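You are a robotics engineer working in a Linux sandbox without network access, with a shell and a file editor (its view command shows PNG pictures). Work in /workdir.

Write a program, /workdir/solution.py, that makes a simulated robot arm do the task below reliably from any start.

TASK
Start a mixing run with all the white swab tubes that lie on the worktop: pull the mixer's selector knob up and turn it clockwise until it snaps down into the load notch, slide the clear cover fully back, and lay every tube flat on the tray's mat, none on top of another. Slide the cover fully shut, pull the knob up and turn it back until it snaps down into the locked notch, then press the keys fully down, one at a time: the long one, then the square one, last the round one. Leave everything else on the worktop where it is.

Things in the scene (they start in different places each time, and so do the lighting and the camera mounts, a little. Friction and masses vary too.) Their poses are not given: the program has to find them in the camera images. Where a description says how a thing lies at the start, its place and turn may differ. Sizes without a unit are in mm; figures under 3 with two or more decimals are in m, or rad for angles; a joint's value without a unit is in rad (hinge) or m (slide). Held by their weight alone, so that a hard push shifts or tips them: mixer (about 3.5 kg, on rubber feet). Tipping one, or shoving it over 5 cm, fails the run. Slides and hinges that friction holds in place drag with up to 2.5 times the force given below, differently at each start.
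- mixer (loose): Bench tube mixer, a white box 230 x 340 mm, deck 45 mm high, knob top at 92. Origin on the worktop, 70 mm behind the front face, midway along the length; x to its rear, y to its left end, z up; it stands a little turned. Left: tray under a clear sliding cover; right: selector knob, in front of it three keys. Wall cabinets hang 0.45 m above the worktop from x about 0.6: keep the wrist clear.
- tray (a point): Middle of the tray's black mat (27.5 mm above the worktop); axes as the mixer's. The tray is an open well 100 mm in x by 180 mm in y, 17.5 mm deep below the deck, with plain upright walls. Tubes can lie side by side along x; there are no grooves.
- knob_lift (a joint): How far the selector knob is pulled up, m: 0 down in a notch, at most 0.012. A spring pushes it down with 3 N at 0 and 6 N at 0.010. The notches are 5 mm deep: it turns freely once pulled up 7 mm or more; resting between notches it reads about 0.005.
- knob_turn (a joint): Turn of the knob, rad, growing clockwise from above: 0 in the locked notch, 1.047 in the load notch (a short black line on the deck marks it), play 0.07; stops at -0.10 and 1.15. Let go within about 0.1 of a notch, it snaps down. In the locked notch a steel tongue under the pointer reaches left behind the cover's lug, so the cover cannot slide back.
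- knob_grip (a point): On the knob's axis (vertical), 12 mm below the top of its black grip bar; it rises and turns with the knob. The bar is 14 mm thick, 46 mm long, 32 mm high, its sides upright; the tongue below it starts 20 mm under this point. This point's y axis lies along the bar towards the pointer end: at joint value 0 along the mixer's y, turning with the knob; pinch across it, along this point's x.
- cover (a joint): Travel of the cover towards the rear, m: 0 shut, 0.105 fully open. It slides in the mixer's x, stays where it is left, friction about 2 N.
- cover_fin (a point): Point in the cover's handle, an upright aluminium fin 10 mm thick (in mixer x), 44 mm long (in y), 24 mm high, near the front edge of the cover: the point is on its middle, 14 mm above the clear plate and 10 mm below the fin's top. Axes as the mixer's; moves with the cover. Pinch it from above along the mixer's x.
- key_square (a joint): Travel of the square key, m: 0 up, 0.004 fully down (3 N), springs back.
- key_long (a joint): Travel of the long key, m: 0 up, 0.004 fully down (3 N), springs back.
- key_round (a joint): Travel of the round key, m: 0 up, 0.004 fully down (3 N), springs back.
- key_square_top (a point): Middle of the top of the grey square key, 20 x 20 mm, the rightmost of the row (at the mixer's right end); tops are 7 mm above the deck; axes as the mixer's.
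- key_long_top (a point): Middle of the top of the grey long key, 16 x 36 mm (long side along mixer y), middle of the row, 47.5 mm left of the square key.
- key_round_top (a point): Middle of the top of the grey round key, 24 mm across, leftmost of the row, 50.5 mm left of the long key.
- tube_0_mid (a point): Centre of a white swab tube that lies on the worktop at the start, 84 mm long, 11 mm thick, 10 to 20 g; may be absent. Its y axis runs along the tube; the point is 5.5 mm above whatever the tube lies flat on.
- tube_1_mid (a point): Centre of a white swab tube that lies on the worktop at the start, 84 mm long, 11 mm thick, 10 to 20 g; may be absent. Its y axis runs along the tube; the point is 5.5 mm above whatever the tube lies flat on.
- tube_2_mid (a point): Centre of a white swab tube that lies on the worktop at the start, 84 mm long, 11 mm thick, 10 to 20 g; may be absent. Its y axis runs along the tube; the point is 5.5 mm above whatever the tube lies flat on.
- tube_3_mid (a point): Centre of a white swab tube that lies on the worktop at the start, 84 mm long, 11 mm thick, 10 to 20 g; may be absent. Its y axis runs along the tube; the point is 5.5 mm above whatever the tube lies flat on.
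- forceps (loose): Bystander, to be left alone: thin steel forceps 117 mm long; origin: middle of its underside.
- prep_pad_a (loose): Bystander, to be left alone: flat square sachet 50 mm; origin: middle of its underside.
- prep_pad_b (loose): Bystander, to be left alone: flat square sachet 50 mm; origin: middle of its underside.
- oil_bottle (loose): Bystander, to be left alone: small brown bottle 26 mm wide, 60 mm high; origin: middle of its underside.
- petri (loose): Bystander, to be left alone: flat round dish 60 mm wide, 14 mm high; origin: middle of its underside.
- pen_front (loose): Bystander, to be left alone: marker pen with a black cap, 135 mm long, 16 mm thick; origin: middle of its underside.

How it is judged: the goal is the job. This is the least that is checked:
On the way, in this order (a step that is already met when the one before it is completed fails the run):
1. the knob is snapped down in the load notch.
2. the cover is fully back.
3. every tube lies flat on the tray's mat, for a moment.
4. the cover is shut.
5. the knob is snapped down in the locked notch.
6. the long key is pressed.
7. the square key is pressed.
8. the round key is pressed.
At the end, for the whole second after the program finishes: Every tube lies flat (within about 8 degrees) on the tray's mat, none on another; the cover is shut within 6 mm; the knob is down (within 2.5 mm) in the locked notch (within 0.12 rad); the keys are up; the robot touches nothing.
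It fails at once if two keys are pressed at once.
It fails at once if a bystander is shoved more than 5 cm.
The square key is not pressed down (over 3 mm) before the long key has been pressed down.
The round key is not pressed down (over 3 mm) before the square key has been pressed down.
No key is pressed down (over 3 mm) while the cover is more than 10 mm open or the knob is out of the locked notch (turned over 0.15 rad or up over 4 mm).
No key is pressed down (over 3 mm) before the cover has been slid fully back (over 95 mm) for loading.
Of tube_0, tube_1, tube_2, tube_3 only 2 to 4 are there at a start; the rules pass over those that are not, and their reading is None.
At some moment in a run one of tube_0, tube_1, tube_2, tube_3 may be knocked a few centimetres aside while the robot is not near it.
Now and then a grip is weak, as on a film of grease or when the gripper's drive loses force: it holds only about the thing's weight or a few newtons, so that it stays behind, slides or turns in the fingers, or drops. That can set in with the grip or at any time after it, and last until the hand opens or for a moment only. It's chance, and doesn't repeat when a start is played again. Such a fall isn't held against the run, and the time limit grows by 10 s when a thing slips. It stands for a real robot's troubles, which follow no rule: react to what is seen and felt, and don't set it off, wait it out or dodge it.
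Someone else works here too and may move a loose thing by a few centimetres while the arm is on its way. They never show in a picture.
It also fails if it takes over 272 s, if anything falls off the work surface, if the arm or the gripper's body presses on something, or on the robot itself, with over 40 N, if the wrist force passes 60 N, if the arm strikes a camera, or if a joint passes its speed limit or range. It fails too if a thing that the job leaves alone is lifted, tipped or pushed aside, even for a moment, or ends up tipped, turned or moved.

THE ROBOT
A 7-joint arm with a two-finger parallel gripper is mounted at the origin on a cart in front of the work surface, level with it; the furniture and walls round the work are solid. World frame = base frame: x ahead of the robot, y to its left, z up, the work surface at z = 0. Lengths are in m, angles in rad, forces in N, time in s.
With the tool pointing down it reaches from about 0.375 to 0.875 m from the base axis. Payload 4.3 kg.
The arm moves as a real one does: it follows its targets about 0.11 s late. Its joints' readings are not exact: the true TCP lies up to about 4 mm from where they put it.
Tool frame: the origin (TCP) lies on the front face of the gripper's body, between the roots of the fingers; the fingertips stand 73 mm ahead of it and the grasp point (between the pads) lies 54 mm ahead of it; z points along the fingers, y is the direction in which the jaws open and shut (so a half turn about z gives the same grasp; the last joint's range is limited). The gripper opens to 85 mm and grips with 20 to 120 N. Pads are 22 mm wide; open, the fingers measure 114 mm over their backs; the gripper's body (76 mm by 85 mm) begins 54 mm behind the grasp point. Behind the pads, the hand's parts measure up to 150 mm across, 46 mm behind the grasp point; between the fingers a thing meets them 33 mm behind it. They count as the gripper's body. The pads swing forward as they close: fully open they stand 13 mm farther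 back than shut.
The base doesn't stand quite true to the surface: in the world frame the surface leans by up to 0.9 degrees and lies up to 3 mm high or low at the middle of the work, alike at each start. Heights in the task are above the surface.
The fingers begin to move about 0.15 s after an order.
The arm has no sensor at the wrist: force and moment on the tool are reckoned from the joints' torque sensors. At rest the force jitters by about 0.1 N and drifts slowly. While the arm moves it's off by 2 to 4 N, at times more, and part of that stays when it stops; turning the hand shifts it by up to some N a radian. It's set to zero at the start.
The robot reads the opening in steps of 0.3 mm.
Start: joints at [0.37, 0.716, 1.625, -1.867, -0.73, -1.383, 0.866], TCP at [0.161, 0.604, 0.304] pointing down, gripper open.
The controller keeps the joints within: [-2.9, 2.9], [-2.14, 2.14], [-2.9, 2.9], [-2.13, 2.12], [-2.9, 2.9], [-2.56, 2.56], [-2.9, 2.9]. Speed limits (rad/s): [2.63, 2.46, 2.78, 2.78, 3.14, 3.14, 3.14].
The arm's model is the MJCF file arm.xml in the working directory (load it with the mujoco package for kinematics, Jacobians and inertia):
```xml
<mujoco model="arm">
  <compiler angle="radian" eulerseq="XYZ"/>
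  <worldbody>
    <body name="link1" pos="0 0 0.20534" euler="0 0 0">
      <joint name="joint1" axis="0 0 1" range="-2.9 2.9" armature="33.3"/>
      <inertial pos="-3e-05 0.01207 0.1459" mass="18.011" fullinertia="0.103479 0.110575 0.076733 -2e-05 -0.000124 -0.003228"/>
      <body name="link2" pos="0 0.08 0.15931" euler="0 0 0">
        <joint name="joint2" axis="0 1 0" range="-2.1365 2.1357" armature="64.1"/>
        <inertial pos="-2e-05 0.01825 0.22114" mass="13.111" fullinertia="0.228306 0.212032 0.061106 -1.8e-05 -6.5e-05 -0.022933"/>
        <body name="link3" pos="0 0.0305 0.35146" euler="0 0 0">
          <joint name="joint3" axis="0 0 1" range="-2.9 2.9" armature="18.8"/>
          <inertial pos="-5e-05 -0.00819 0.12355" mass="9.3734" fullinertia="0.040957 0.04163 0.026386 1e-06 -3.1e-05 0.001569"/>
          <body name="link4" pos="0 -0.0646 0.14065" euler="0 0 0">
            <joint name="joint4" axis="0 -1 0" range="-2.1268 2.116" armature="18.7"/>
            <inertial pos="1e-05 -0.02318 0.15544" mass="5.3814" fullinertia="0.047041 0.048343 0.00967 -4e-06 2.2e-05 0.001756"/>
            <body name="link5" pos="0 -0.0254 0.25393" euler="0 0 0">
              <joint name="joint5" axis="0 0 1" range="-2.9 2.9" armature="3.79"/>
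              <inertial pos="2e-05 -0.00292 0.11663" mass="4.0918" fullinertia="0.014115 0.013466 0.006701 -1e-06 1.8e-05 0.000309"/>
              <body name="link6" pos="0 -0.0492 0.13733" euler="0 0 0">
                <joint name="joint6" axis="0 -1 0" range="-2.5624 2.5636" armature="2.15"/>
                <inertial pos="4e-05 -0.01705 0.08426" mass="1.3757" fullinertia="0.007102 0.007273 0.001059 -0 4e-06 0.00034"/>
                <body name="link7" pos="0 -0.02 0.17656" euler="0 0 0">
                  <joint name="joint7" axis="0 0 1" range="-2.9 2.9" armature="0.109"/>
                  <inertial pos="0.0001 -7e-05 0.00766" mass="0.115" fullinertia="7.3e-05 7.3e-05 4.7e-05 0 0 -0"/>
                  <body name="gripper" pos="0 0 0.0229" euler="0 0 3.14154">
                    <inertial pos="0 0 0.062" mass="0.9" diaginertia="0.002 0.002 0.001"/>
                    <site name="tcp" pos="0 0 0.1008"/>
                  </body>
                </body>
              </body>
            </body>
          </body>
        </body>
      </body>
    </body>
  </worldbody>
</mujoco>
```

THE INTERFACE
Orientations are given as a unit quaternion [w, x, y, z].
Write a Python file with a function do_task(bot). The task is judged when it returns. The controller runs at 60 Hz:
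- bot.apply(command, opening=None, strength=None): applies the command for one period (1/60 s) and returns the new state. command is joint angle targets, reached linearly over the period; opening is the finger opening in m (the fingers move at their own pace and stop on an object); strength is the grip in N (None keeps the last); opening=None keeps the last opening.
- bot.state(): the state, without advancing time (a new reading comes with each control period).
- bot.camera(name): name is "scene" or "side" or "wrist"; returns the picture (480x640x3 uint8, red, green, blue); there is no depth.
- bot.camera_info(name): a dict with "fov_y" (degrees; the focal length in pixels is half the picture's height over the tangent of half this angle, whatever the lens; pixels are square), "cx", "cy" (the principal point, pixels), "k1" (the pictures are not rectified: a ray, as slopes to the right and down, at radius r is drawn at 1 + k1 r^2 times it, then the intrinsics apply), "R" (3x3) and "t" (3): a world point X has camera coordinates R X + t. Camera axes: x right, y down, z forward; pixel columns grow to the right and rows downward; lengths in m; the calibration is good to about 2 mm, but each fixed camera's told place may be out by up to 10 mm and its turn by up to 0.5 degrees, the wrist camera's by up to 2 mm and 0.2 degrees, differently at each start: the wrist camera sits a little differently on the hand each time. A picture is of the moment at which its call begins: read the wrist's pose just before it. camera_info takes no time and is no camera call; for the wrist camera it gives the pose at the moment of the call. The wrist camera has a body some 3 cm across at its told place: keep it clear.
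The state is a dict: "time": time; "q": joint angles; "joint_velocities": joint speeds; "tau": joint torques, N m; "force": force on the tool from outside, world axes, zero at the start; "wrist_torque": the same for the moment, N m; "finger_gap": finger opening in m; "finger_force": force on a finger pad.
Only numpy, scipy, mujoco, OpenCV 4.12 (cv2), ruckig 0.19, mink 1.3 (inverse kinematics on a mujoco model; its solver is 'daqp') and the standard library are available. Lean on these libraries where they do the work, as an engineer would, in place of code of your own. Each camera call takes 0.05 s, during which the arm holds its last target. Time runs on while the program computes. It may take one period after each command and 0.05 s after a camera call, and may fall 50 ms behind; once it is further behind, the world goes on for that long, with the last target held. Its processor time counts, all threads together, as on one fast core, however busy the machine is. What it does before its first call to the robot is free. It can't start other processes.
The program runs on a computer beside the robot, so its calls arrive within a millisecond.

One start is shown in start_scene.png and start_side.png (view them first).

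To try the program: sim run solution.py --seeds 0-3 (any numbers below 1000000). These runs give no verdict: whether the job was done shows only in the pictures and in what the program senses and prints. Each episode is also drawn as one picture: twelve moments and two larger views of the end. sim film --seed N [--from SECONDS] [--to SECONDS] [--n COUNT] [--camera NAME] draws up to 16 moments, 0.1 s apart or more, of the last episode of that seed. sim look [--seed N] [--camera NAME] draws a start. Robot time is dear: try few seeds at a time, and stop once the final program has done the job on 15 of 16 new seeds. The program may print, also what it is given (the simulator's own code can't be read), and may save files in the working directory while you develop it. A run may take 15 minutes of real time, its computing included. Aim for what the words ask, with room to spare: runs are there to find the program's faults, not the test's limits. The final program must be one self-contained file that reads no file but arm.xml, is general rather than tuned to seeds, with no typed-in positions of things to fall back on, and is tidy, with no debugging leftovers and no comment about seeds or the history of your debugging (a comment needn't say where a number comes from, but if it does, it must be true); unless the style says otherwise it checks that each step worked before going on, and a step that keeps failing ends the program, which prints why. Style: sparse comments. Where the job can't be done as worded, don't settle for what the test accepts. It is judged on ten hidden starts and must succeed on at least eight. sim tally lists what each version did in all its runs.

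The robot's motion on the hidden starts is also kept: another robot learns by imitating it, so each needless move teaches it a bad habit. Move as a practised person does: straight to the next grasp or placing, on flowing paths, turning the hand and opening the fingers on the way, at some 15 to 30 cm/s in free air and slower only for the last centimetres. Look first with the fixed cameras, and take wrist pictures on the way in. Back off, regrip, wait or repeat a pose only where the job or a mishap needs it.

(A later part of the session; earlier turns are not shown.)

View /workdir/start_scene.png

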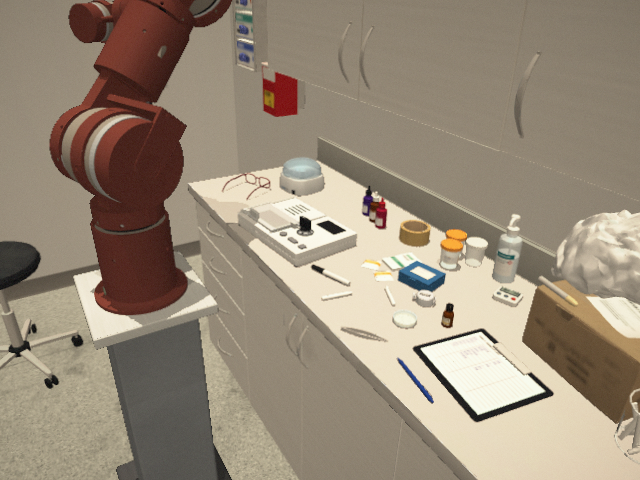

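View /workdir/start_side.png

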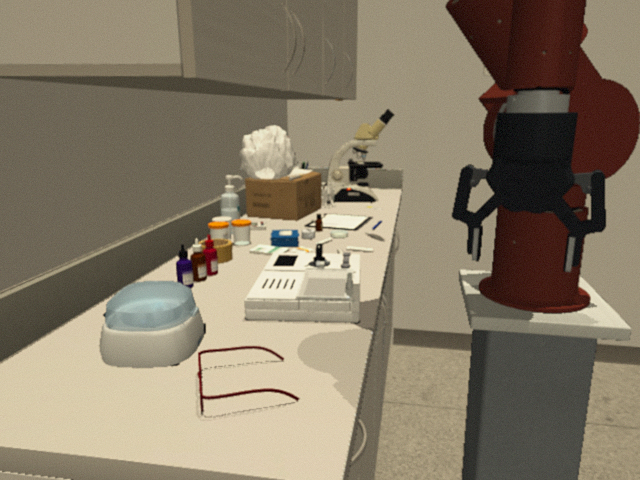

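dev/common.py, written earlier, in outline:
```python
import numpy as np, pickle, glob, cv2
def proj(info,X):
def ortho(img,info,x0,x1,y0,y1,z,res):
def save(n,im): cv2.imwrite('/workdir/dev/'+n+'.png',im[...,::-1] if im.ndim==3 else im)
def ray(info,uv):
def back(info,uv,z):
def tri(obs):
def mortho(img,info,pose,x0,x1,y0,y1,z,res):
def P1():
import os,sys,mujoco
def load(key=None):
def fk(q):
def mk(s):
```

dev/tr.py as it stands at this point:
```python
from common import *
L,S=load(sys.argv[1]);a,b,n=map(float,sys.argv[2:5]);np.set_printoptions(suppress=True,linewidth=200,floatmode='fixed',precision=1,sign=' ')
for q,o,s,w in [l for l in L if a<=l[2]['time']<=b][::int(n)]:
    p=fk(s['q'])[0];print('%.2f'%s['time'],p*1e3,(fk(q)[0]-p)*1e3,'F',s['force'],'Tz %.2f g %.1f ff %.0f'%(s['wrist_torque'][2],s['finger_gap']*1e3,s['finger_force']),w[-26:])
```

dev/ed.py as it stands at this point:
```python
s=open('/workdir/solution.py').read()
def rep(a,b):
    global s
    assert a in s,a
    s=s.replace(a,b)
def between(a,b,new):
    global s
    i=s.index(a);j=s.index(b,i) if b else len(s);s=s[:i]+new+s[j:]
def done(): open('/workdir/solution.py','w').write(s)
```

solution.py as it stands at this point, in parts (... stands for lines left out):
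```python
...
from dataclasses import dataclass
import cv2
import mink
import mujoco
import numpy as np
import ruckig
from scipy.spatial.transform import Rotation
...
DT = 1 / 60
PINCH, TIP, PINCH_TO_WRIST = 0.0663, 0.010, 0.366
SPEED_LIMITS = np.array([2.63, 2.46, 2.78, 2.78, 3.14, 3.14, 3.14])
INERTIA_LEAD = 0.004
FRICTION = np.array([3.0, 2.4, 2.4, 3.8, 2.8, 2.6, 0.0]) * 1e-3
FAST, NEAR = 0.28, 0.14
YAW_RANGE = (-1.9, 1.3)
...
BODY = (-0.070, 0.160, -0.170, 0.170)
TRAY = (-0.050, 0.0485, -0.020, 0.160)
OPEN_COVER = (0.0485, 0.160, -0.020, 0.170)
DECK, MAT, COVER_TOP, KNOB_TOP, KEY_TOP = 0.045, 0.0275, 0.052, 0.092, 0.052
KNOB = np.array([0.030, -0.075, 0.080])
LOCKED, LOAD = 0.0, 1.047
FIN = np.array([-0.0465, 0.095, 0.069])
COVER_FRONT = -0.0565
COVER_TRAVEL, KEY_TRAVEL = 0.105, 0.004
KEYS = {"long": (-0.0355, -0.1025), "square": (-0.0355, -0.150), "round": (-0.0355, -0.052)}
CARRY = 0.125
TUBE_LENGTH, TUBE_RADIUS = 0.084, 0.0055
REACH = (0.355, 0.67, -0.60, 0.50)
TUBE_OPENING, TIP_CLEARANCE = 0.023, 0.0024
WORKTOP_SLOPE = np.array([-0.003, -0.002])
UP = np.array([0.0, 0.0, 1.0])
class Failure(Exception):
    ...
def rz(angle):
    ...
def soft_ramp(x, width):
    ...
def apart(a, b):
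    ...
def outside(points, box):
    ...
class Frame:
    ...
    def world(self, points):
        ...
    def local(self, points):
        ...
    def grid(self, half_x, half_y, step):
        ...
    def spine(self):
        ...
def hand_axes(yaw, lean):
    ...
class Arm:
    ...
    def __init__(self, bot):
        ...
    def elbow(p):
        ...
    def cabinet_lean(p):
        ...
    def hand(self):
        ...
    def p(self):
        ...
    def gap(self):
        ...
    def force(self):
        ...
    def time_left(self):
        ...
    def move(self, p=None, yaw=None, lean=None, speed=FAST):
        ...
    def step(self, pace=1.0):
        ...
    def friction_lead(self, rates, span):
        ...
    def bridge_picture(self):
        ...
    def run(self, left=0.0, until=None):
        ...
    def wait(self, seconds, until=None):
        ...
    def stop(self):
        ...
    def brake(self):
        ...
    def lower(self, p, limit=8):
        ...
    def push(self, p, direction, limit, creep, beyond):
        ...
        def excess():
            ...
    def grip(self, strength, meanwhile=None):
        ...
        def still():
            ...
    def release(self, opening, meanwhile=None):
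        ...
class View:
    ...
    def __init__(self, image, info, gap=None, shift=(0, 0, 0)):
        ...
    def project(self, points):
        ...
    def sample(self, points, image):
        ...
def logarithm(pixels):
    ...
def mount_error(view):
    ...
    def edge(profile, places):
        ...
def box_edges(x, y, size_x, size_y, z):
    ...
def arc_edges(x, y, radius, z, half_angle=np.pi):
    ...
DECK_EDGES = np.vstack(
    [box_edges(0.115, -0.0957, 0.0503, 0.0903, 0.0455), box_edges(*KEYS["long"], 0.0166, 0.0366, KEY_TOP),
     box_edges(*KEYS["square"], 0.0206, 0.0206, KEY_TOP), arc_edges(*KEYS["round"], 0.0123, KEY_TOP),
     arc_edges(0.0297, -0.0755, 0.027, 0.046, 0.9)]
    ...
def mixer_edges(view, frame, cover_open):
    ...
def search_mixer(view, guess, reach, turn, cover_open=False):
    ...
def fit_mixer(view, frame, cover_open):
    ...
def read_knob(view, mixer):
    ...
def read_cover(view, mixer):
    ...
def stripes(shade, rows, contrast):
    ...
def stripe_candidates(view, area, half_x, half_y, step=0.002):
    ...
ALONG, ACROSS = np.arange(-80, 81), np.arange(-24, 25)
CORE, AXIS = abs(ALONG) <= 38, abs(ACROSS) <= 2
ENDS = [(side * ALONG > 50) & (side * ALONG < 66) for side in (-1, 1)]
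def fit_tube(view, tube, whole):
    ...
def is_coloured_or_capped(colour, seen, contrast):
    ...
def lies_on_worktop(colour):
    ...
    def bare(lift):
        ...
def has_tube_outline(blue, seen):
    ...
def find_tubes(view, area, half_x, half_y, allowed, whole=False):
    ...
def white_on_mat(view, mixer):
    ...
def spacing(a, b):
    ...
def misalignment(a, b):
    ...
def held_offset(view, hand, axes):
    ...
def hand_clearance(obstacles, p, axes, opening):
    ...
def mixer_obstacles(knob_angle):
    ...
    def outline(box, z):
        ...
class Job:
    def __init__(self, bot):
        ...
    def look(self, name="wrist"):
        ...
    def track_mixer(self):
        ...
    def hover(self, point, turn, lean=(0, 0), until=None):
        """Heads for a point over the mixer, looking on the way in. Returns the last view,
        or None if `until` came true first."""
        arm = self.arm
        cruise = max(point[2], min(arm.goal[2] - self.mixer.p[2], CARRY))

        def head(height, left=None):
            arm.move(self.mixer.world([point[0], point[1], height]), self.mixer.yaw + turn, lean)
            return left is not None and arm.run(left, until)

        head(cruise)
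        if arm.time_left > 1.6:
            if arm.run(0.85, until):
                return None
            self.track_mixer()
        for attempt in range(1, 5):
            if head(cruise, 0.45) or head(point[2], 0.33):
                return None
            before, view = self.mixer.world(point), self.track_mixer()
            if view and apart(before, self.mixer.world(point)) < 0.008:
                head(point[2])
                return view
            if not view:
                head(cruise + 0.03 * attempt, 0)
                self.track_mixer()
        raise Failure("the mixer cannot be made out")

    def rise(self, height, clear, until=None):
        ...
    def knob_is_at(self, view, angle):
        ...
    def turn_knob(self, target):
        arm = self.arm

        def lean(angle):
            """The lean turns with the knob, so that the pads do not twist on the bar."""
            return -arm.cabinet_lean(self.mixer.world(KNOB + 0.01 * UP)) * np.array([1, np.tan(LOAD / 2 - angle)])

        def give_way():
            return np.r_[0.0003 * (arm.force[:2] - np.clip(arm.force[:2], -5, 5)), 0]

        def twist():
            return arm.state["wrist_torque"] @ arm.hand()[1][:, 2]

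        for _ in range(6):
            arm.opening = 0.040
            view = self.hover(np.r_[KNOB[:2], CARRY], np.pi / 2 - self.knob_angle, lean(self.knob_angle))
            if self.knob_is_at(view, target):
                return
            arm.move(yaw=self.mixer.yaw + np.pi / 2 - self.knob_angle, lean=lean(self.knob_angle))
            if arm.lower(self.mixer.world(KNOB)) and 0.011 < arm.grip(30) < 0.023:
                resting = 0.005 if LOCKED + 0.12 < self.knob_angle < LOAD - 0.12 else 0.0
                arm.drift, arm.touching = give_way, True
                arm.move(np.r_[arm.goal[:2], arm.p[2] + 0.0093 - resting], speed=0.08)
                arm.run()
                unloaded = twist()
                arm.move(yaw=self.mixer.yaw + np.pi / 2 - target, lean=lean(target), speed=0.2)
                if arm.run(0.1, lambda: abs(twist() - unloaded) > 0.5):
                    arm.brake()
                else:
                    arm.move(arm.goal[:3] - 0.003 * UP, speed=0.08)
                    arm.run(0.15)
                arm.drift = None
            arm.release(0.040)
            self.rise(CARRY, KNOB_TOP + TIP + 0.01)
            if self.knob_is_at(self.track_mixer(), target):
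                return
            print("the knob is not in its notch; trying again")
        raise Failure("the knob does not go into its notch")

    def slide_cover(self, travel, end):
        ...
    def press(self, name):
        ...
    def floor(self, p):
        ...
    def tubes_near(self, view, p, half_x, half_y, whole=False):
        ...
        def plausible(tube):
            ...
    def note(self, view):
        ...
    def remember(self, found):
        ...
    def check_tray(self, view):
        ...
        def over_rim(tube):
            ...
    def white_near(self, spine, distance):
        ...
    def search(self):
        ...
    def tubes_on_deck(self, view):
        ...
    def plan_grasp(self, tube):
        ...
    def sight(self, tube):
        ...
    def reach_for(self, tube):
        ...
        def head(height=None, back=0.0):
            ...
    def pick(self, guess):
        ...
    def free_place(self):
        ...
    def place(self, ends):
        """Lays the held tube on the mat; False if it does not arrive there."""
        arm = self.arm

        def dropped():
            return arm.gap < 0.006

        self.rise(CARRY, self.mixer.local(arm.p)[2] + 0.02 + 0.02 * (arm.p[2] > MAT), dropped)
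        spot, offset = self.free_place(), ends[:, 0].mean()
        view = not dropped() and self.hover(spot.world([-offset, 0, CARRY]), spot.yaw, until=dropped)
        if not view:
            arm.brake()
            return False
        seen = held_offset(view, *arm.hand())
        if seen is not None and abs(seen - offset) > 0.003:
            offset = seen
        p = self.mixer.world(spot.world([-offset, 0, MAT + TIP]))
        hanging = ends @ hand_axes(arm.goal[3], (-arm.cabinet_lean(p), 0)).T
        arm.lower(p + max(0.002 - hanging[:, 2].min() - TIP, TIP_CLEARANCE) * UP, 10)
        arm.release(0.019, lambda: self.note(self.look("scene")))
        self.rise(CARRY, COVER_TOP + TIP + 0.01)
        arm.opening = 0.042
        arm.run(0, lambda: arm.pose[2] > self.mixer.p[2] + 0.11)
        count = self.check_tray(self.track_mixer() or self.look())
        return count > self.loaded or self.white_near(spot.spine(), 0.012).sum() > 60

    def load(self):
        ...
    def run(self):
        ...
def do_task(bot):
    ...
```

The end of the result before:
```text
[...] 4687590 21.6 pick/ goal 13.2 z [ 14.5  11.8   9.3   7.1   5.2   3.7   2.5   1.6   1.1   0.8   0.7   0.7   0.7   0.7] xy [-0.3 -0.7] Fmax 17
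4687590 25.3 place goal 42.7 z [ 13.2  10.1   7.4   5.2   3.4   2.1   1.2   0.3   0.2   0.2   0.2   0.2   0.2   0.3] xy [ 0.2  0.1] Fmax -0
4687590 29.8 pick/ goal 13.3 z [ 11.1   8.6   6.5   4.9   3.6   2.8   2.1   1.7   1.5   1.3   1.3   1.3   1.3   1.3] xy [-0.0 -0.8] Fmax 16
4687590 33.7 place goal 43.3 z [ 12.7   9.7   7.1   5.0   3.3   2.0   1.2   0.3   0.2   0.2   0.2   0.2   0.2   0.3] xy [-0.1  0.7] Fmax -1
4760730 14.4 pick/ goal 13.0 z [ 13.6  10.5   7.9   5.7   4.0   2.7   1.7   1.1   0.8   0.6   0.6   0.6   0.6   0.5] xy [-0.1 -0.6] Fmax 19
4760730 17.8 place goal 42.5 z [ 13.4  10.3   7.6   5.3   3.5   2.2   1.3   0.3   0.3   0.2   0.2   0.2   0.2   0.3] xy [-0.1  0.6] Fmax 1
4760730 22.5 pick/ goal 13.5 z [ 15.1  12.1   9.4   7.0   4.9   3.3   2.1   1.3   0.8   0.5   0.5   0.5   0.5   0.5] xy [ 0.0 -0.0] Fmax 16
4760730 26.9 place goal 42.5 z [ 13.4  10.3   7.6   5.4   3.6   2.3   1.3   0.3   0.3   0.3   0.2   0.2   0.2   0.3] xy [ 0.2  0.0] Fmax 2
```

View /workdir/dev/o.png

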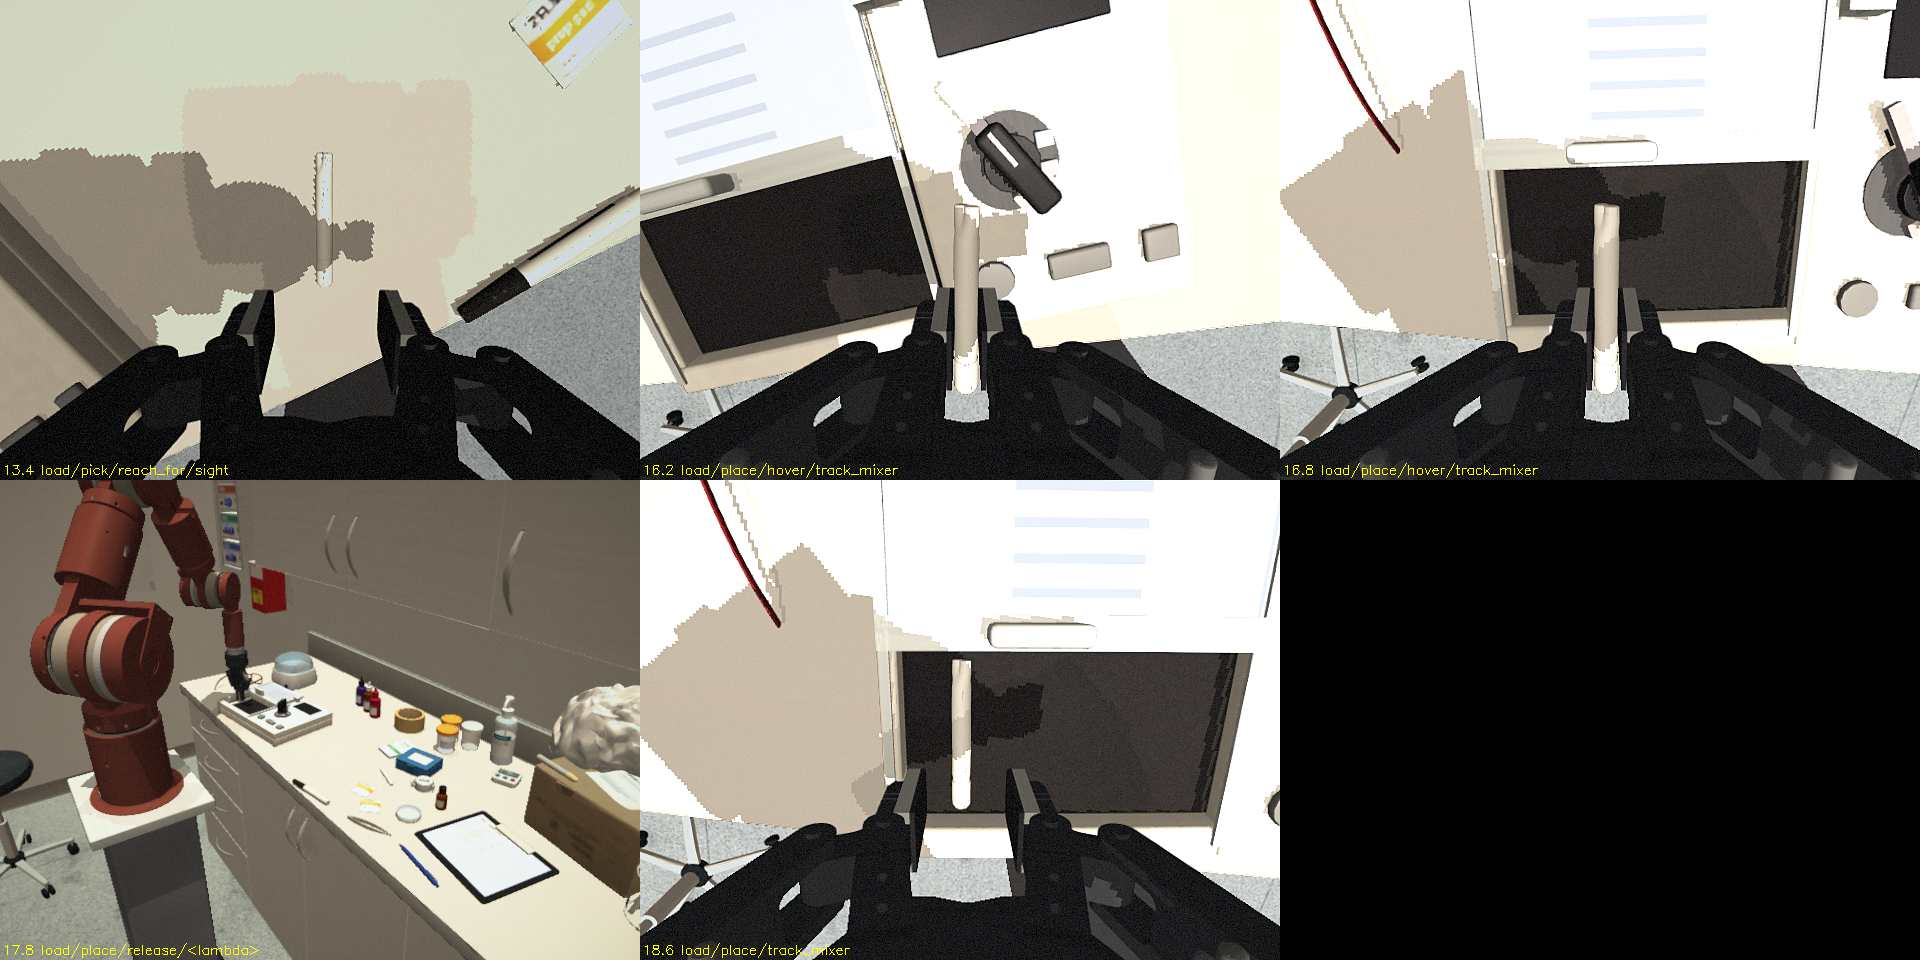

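```bash
cd /workdir/dev && cat > hv.py <<'E'
from common import *
import solution as X
T=[]
for key in sys.argv[1:]:
  L,S=load(key)
  for a,b in zip(S,S[1:]):
    if 'place/hover' in a['where'] and b['cam']=='scene':
        v=mk(a);p,R=fk(a['s']['q']);t=a['s']['time'];im=a['img'].copy()
        for x in(-.042,.042):
            u,w=v.project(p+R@[x,0,.0075]);cv2.line(im,(300,int(w)),(350,int(w)),(255,0,0))
        F=max(l[2]['force'][2] for l in L if t<l[2]['time']<t+1.6)
        im=cv2.resize(im[170:430,285:365],None,fx=2,fy=2);cv2.putText(im,'%s %.0f F%.0f g%.1f'%(key[:4],t,F,a['s']['finger_gap']*1e3),(0,12),0,.45,(255,255,0));T.append(im)
T+=[T[0]*0]*(-len(T)%12);save('o',np.vstack([np.hstack(T[i:i+12]) for i in range(0,len(T),12)]))
E
python hv.py 4819787 4804404 4898421 4757494 4687590 4760730; python tr.py 4819787 14.2 17.4 6
```

View /workdir/dev/o.png

```text
14.21 [ 450.4 -158.8   14.4] [ 0.8 -0.9 -0.9] F [ 3.0 -2.7  2.0] Tz -0.53 g 22.9 ff 0 load/pick/grip/wait
14.31 [ 451.4 -158.9   13.9] [-0.3 -0.7 -0.5] F [ 3.1 -2.6  1.1] Tz -0.53 g 21.6 ff 0 load/pick/grip/wait
14.41 [ 451.2 -159.4   14.0] [-0.2 -0.2 -0.5] F [ 2.8 -0.2 11.3] Tz -0.53 g 10.0 ff 23 load/pick/grip/wait
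14.51 [ 451.2 -159.6   13.9] [-0.9  0.3  1.7] F [  3.3   0.3  12.7] Tz -0.53 g 10.0 ff 23 load/place/rise
14.61 [ 451.6 -159.6   14.5] [-2.4  1.0  3.7] F [ 2.8 -1.7 -0.2] Tz -0.54 g 10.0 ff 22 load/place/rise
14.71 [ 452.2 -160.1   17.4] [-2.9  1.8  8.3] F [ 2.8 -3.0 -1.4] Tz -0.48 g 10.0 ff 22 load/place/rise
14.81 [ 451.6 -160.3   25.0] [-1.6  2.1 13.7] F [ 2.3 -3.0 -0.8] Tz -0.45 g 10.0 ff 22 load/place/hover
14.91 [ 451.7 -160.4   38.4] [-1.3  3.7 17.9] F [ 3.0 -2.9 -0.6] Tz -0.53 g 10.0 ff 22 load/place/hover
15.01 [ 452.2 -158.2   56.8] [  0.8   6.1  19.9] F [ 2.3 -3.8 -0.8] Tz -0.37 g 10.0 ff 22 load/place/hover
15.11 [ 452.9 -151.2   76.9] [  0.4  10.8  18.3] F [ 2.3 -3.5 -1.9] Tz -0.37 g 10.0 ff 22 load/place/hover
15.21 [ 451.7 -140.5   96.2] [  1.2  17.7  13.7] F [ 1.4 -3.5 -1.0] Tz -0.25 g 10.6 ff 9 load/place/hover
15.31 [ 451.3 -124.8  112.1] [  0.9  24.6   7.5] F [ 3.2 -3.7 -0.5] Tz -0.60 g 10.9 ff 1 load/place/hover
15.41 [ 451.3 -102.5  122.3] [-1.5 28.5  0.7] F [ 3.4 -3.8 -0.6] Tz -0.58 g 9.7 ff 21 load/place/hover
15.51 [450.5 -76.1 126.8] [-5.3 29.7 -4.1] F [ 3.2 -4.1 -0.3] Tz -0.48 g 9.7 ff 21 load/place/hover
15.61 [450.2 -47.5 127.8] [-6.6 28.9 -5.4] F [ 3.4 -3.0 -0.8] Tz -0.51 g 9.7 ff 21 load/place/hover
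15.71 [448.6 -18.6 126.9] [-5.8 27.7 -4.5] F [ 2.7 -4.2 -0.1] Tz -0.27 g 9.7 ff 21 load/place/hover
15.81 [ 446.9    9.8  126.2] [-1.8 29.0 -2.7] F [ 3.7 -2.2 -0.5] Tz -0.57 g 9.7 ff 21 load/place/hover
15.91 [ 445.4   37.8  125.9] [ 1.3 29.9 -0.6] F [ 1.8 -3.4  0.1] Tz -0.08 g 9.7 ff 21 load/place/hover
16.01 [ 443.7   65.3  125.7] [ 2.5 30.8 -0.2] F [ 2.3 -4.3  0.2] Tz -0.10 g 9.7 ff 21 load/place/hover
16.11 [ 443.3   93.4  126.1] [ 1.9 30.8 -0.5] F [ 2.5 -2.4 -0.2] Tz -0.24 g 9.7 ff 21 load/place/hover
16.21 [ 442.8  121.8  126.3] [ 1.1 30.4 -0.7] F [ 4.0 -3.2 -0.2] Tz -0.42 g 9.7 ff 21 load/place/hover
16.36 [ 441.6  164.4  126.5] [ 1.2 29.2 -0.8] F [ 3.5 -3.8 -0.8] Tz -0.21 g 9.7 ff 21 load/place/hover/head
16.46 [ 440.8  191.1  126.6] [ 1.0 30.3 -0.8] F [ 4.5 -3.7  0.5] Tz -0.36 g 9.7 ff 21 load/place/hover/head
16.56 [ 440.5  218.5  126.8] [ 2.1 26.1 -0.9] F [ 4.3 -2.3 -0.3] Tz -0.39 g 9.7 ff 21 load/place/hover/head
16.66 [ 440.0  244.7  127.0] [ 2.2 21.8 -1.0] F [ 1.9 -1.3  1.0] Tz -0.12 g 9.7 ff 21 load/place/hover/head
16.76 [ 439.2  267.9  127.1] [ 1.6 15.2 -1.9] F [ 1.9 -4.6  2.0] Tz 0.38 g 9.7 ff 21 load/place/hover/head
16.91 [ 437.7  291.5  127.3] [ 0.5  6.5 -4.7] F [ 2.3 -2.0  1.8] Tz -0.00 g 9.7 ff 21 load/place/lower
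17.01 [ 438.2  296.9  125.9] [-1.8  3.0 -7.9] F [ 2.1 -2.0  2.1] Tz 0.07 g 9.7 ff 21 load/place/lower
17.11 [ 437.7  297.5  121.1] [ -1.8   2.5 -10.6] F [ 1.4 -2.5  2.5] Tz 0.04 g 9.7 ff 21 load/place/lower
17.21 [ 439.5  300.6  113.1] [ -2.7  -0.3 -13.0] F [ 2.6 -0.3  1.4] Tz -0.28 g 9.7 ff 21 load/place/lower
17.31 [ 440.1  301.4  101.5] [ -2.8  -0.9 -14.0] F [ 2.8 -0.1  1.6] Tz -0.35 g 9.7 ff 21 load/place/lower
```

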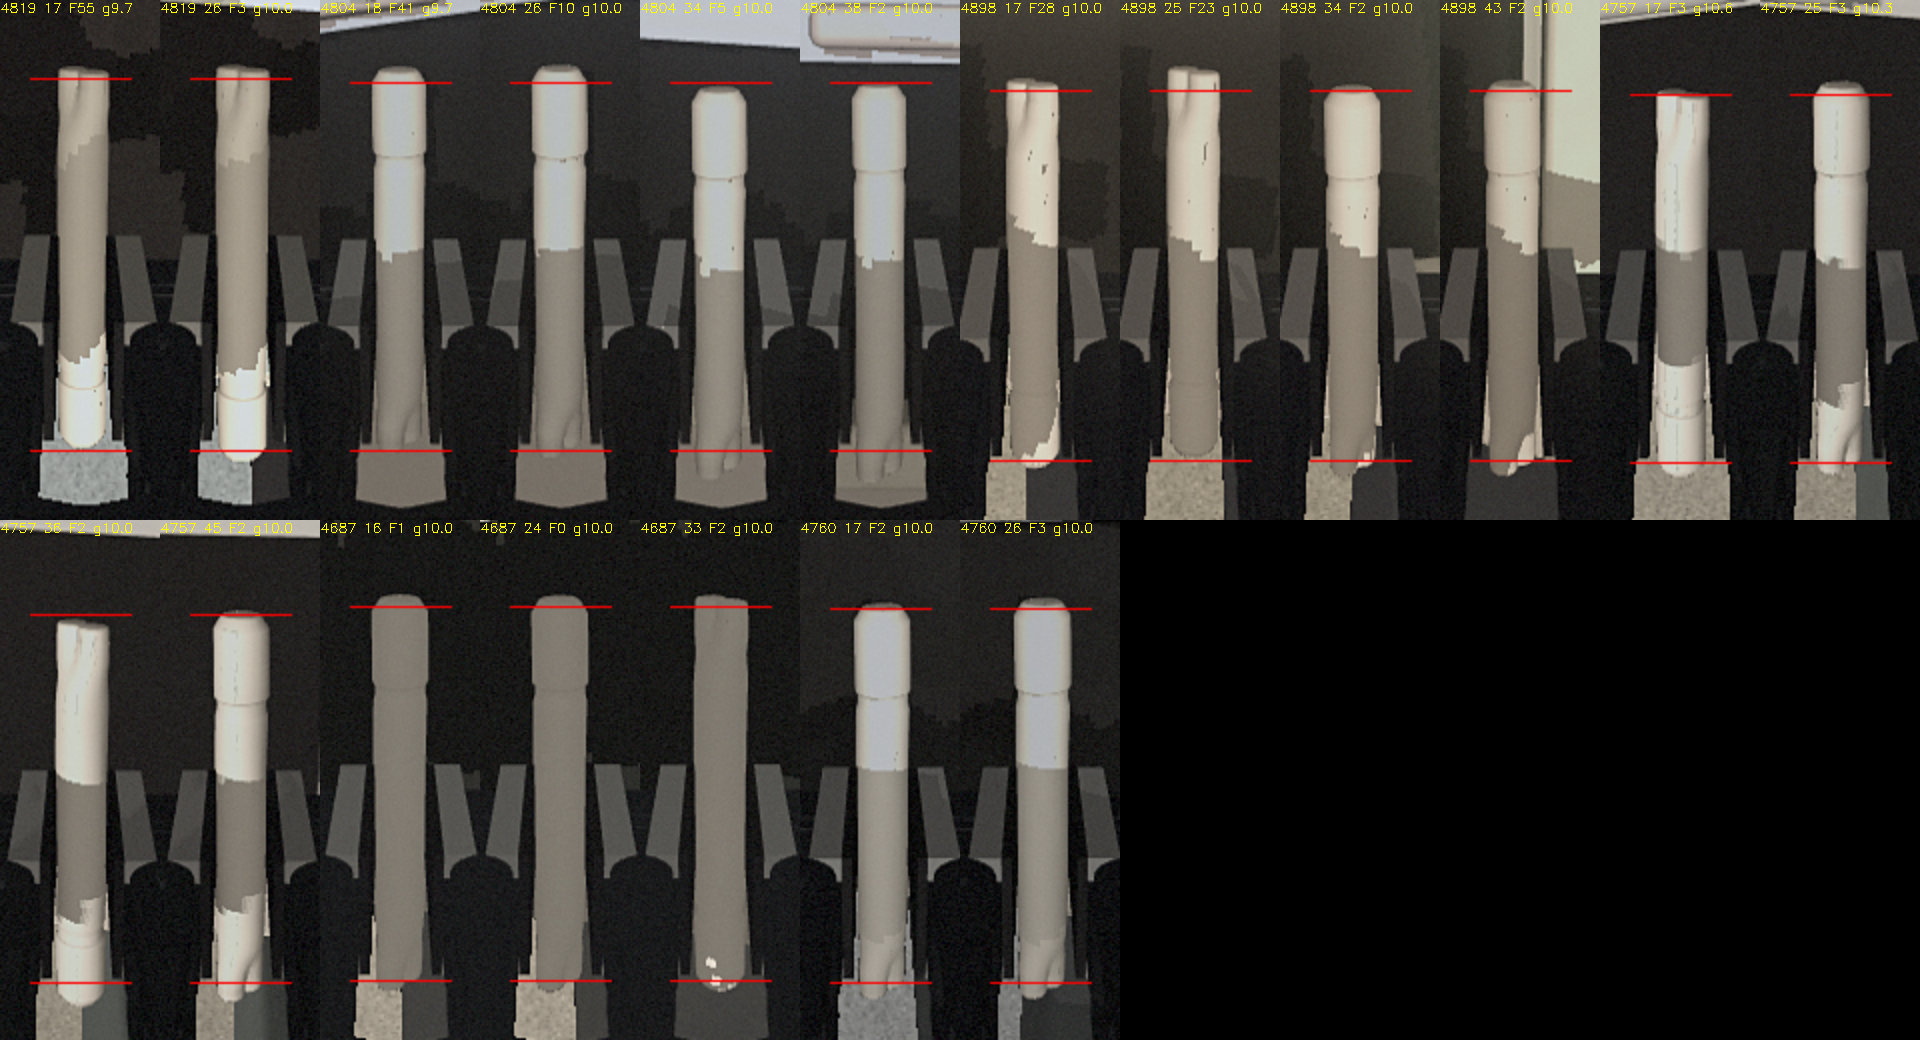

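```bash
cd /workdir/dev && python - <<'E'
from ed import *
rep("""        arm = self.arm

        def dropped():
            return arm.gap < 0.006
""","""        arm, gaps = self.arm, []

        def dropped():
            gaps.append(arm.gap)
            return arm.gap < 0.006
""")
rep("""        arm.lower(p + max(0.002 - hanging[:, 2].min() - TIP, TIP_CLEARANCE) * UP, 10)
""","""        # If the gap has changed, the grip gave way and the tube may have slid to the fingertips.
        spare = 0.006 if np.ptp(gaps[5:]) > 0.0002 else 0.002
        arm.lower(p + max(spare - hanging[:, 2].min() - TIP, TIP_CLEARANCE) * UP, 10)
""")
done()
E
cat > drop.py <<'E'

_D=dict(ys=None,until=-1,armed=True)
def HOOK(rec,q,o,st):
    j=rec.job
    if not hasattr(j,'loaded'): return q,o,st
    if _D['ys'] is None: _D['ys']=list(DROPS)
    t=j.arm.state['time']
    if t<_D['until']: return q,0.02,st
    if _D['ys'] and 'place' in rec.where() and o==0 and 0.008<j.arm.gap<0.013 and j.arm.p[2]>0.1 and j.loaded>=_D['ys'][0][0]:
        y=j.mixer.local(j.arm.p)[1]
        if y>_D['ys'][0][1]-0.04:
            _D['ys'].pop(0);_D['until']=t+0.12;print('FORCED DROP',j.mixer.local(j.arm.p).round(3))
    return q,o,st
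E
(echo "DROPS=[(0,-0.15),(1,-0.06),(2,0.03),(3,-0.24)]"; cat drop.py) > d1.py; ./go 1 dev/d1.py; (echo "DROPS=[(0,-0.04),(1,-0.11),(2,-0.02)]"; cat drop.py) > d2.py; ./go 3 dev/d2.py
```

```text
seed 1: ran (23.73 s, 0.3 s of it while the program computed)
  peaks (forces smoothed over 0.04 s; joint_speed as a share of its limit): {'wrist_N': 15.88, 'joint_speed': 0.46}
  printed:
    log 4898421
    6.8 turn_knob ([0.4792, 0.1944, 0.0003], [[0.43, -0.31], [0.51, -0.24], [0.46, -0.4], [0.51, -0.12]])
    10.9 slide_cover ([0.4778, 0.1947, 0.0003], [[0.43, -0.31], [0.51, -0.24], [0.46, -0.4], [0.51, -0.12]])
    15.5 FORCED DROP [-0.046 -0.188  0.126]
    16.2 the tube slipped; looking for it
    17.1 check_tray (0, [], 0, [[0.43, -0.31], [0.51, -0.24], [0.46, -0.4]])
    18.2 check_tray (0, [], 0, [[0.43, -0.31], [0.46, -0.4], [0.51, -0.24]])
    22.4 Stopped: a tube is lost and cannot be found.
    mixer [0.48  0.192 0.   ] 0.28
seed 1 drawn, picture: /workdir/pics/film_27_1.png
1 run
seed 3: stopped at 42.29 s: the force at the wrist passed 60 N (42.29 s, 0.28 s of it while the program computed)
  peaks (forces smoothed over 0.04 s; joint_speed as a share of its limit): {'wrist_N': 61.75, 'joint_speed': 0.47}; upsets: ['tube_0 was moved 25 mm at 12.6 s', 'tube_3 knocked at 33.3 s']
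  printed:
    log 4687590
    7.0 turn_knob ([0.4713, 0.1191, 0.0002], [[0.49, -0.26], [0.5, -0.34], [0.44, -0.11]])
    11.2 slide_cover ([0.4697, 0.1198, 0.0001], [[0.49, -0.26], [0.5, -0.34], [0.44, -0.11]])
    15.7 FORCED DROP [-0.042 -0.079  0.127]
    16.4 the tube slipped; looking for it
    17.6 check_tray (1, [], 210, [[0.48, -0.24], [0.5, -0.34]])
    22.0 FORCED DROP [-0.033 -0.148  0.127]
    22.7 the tube slipped; looking for it
    23.8 check_tray (1, [], 207, [[0.5, -0.34]])
    24.9 check_tray (1, [], 214, [[0.5, -0.34]])
    32.3 no tube here after all
    40.5 check_tray (2, [[-0.001, 0.11, -0.94]], 370, [])
seed 3 drawn, picture: /workdir/pics/film_28_3.png
1 run
```

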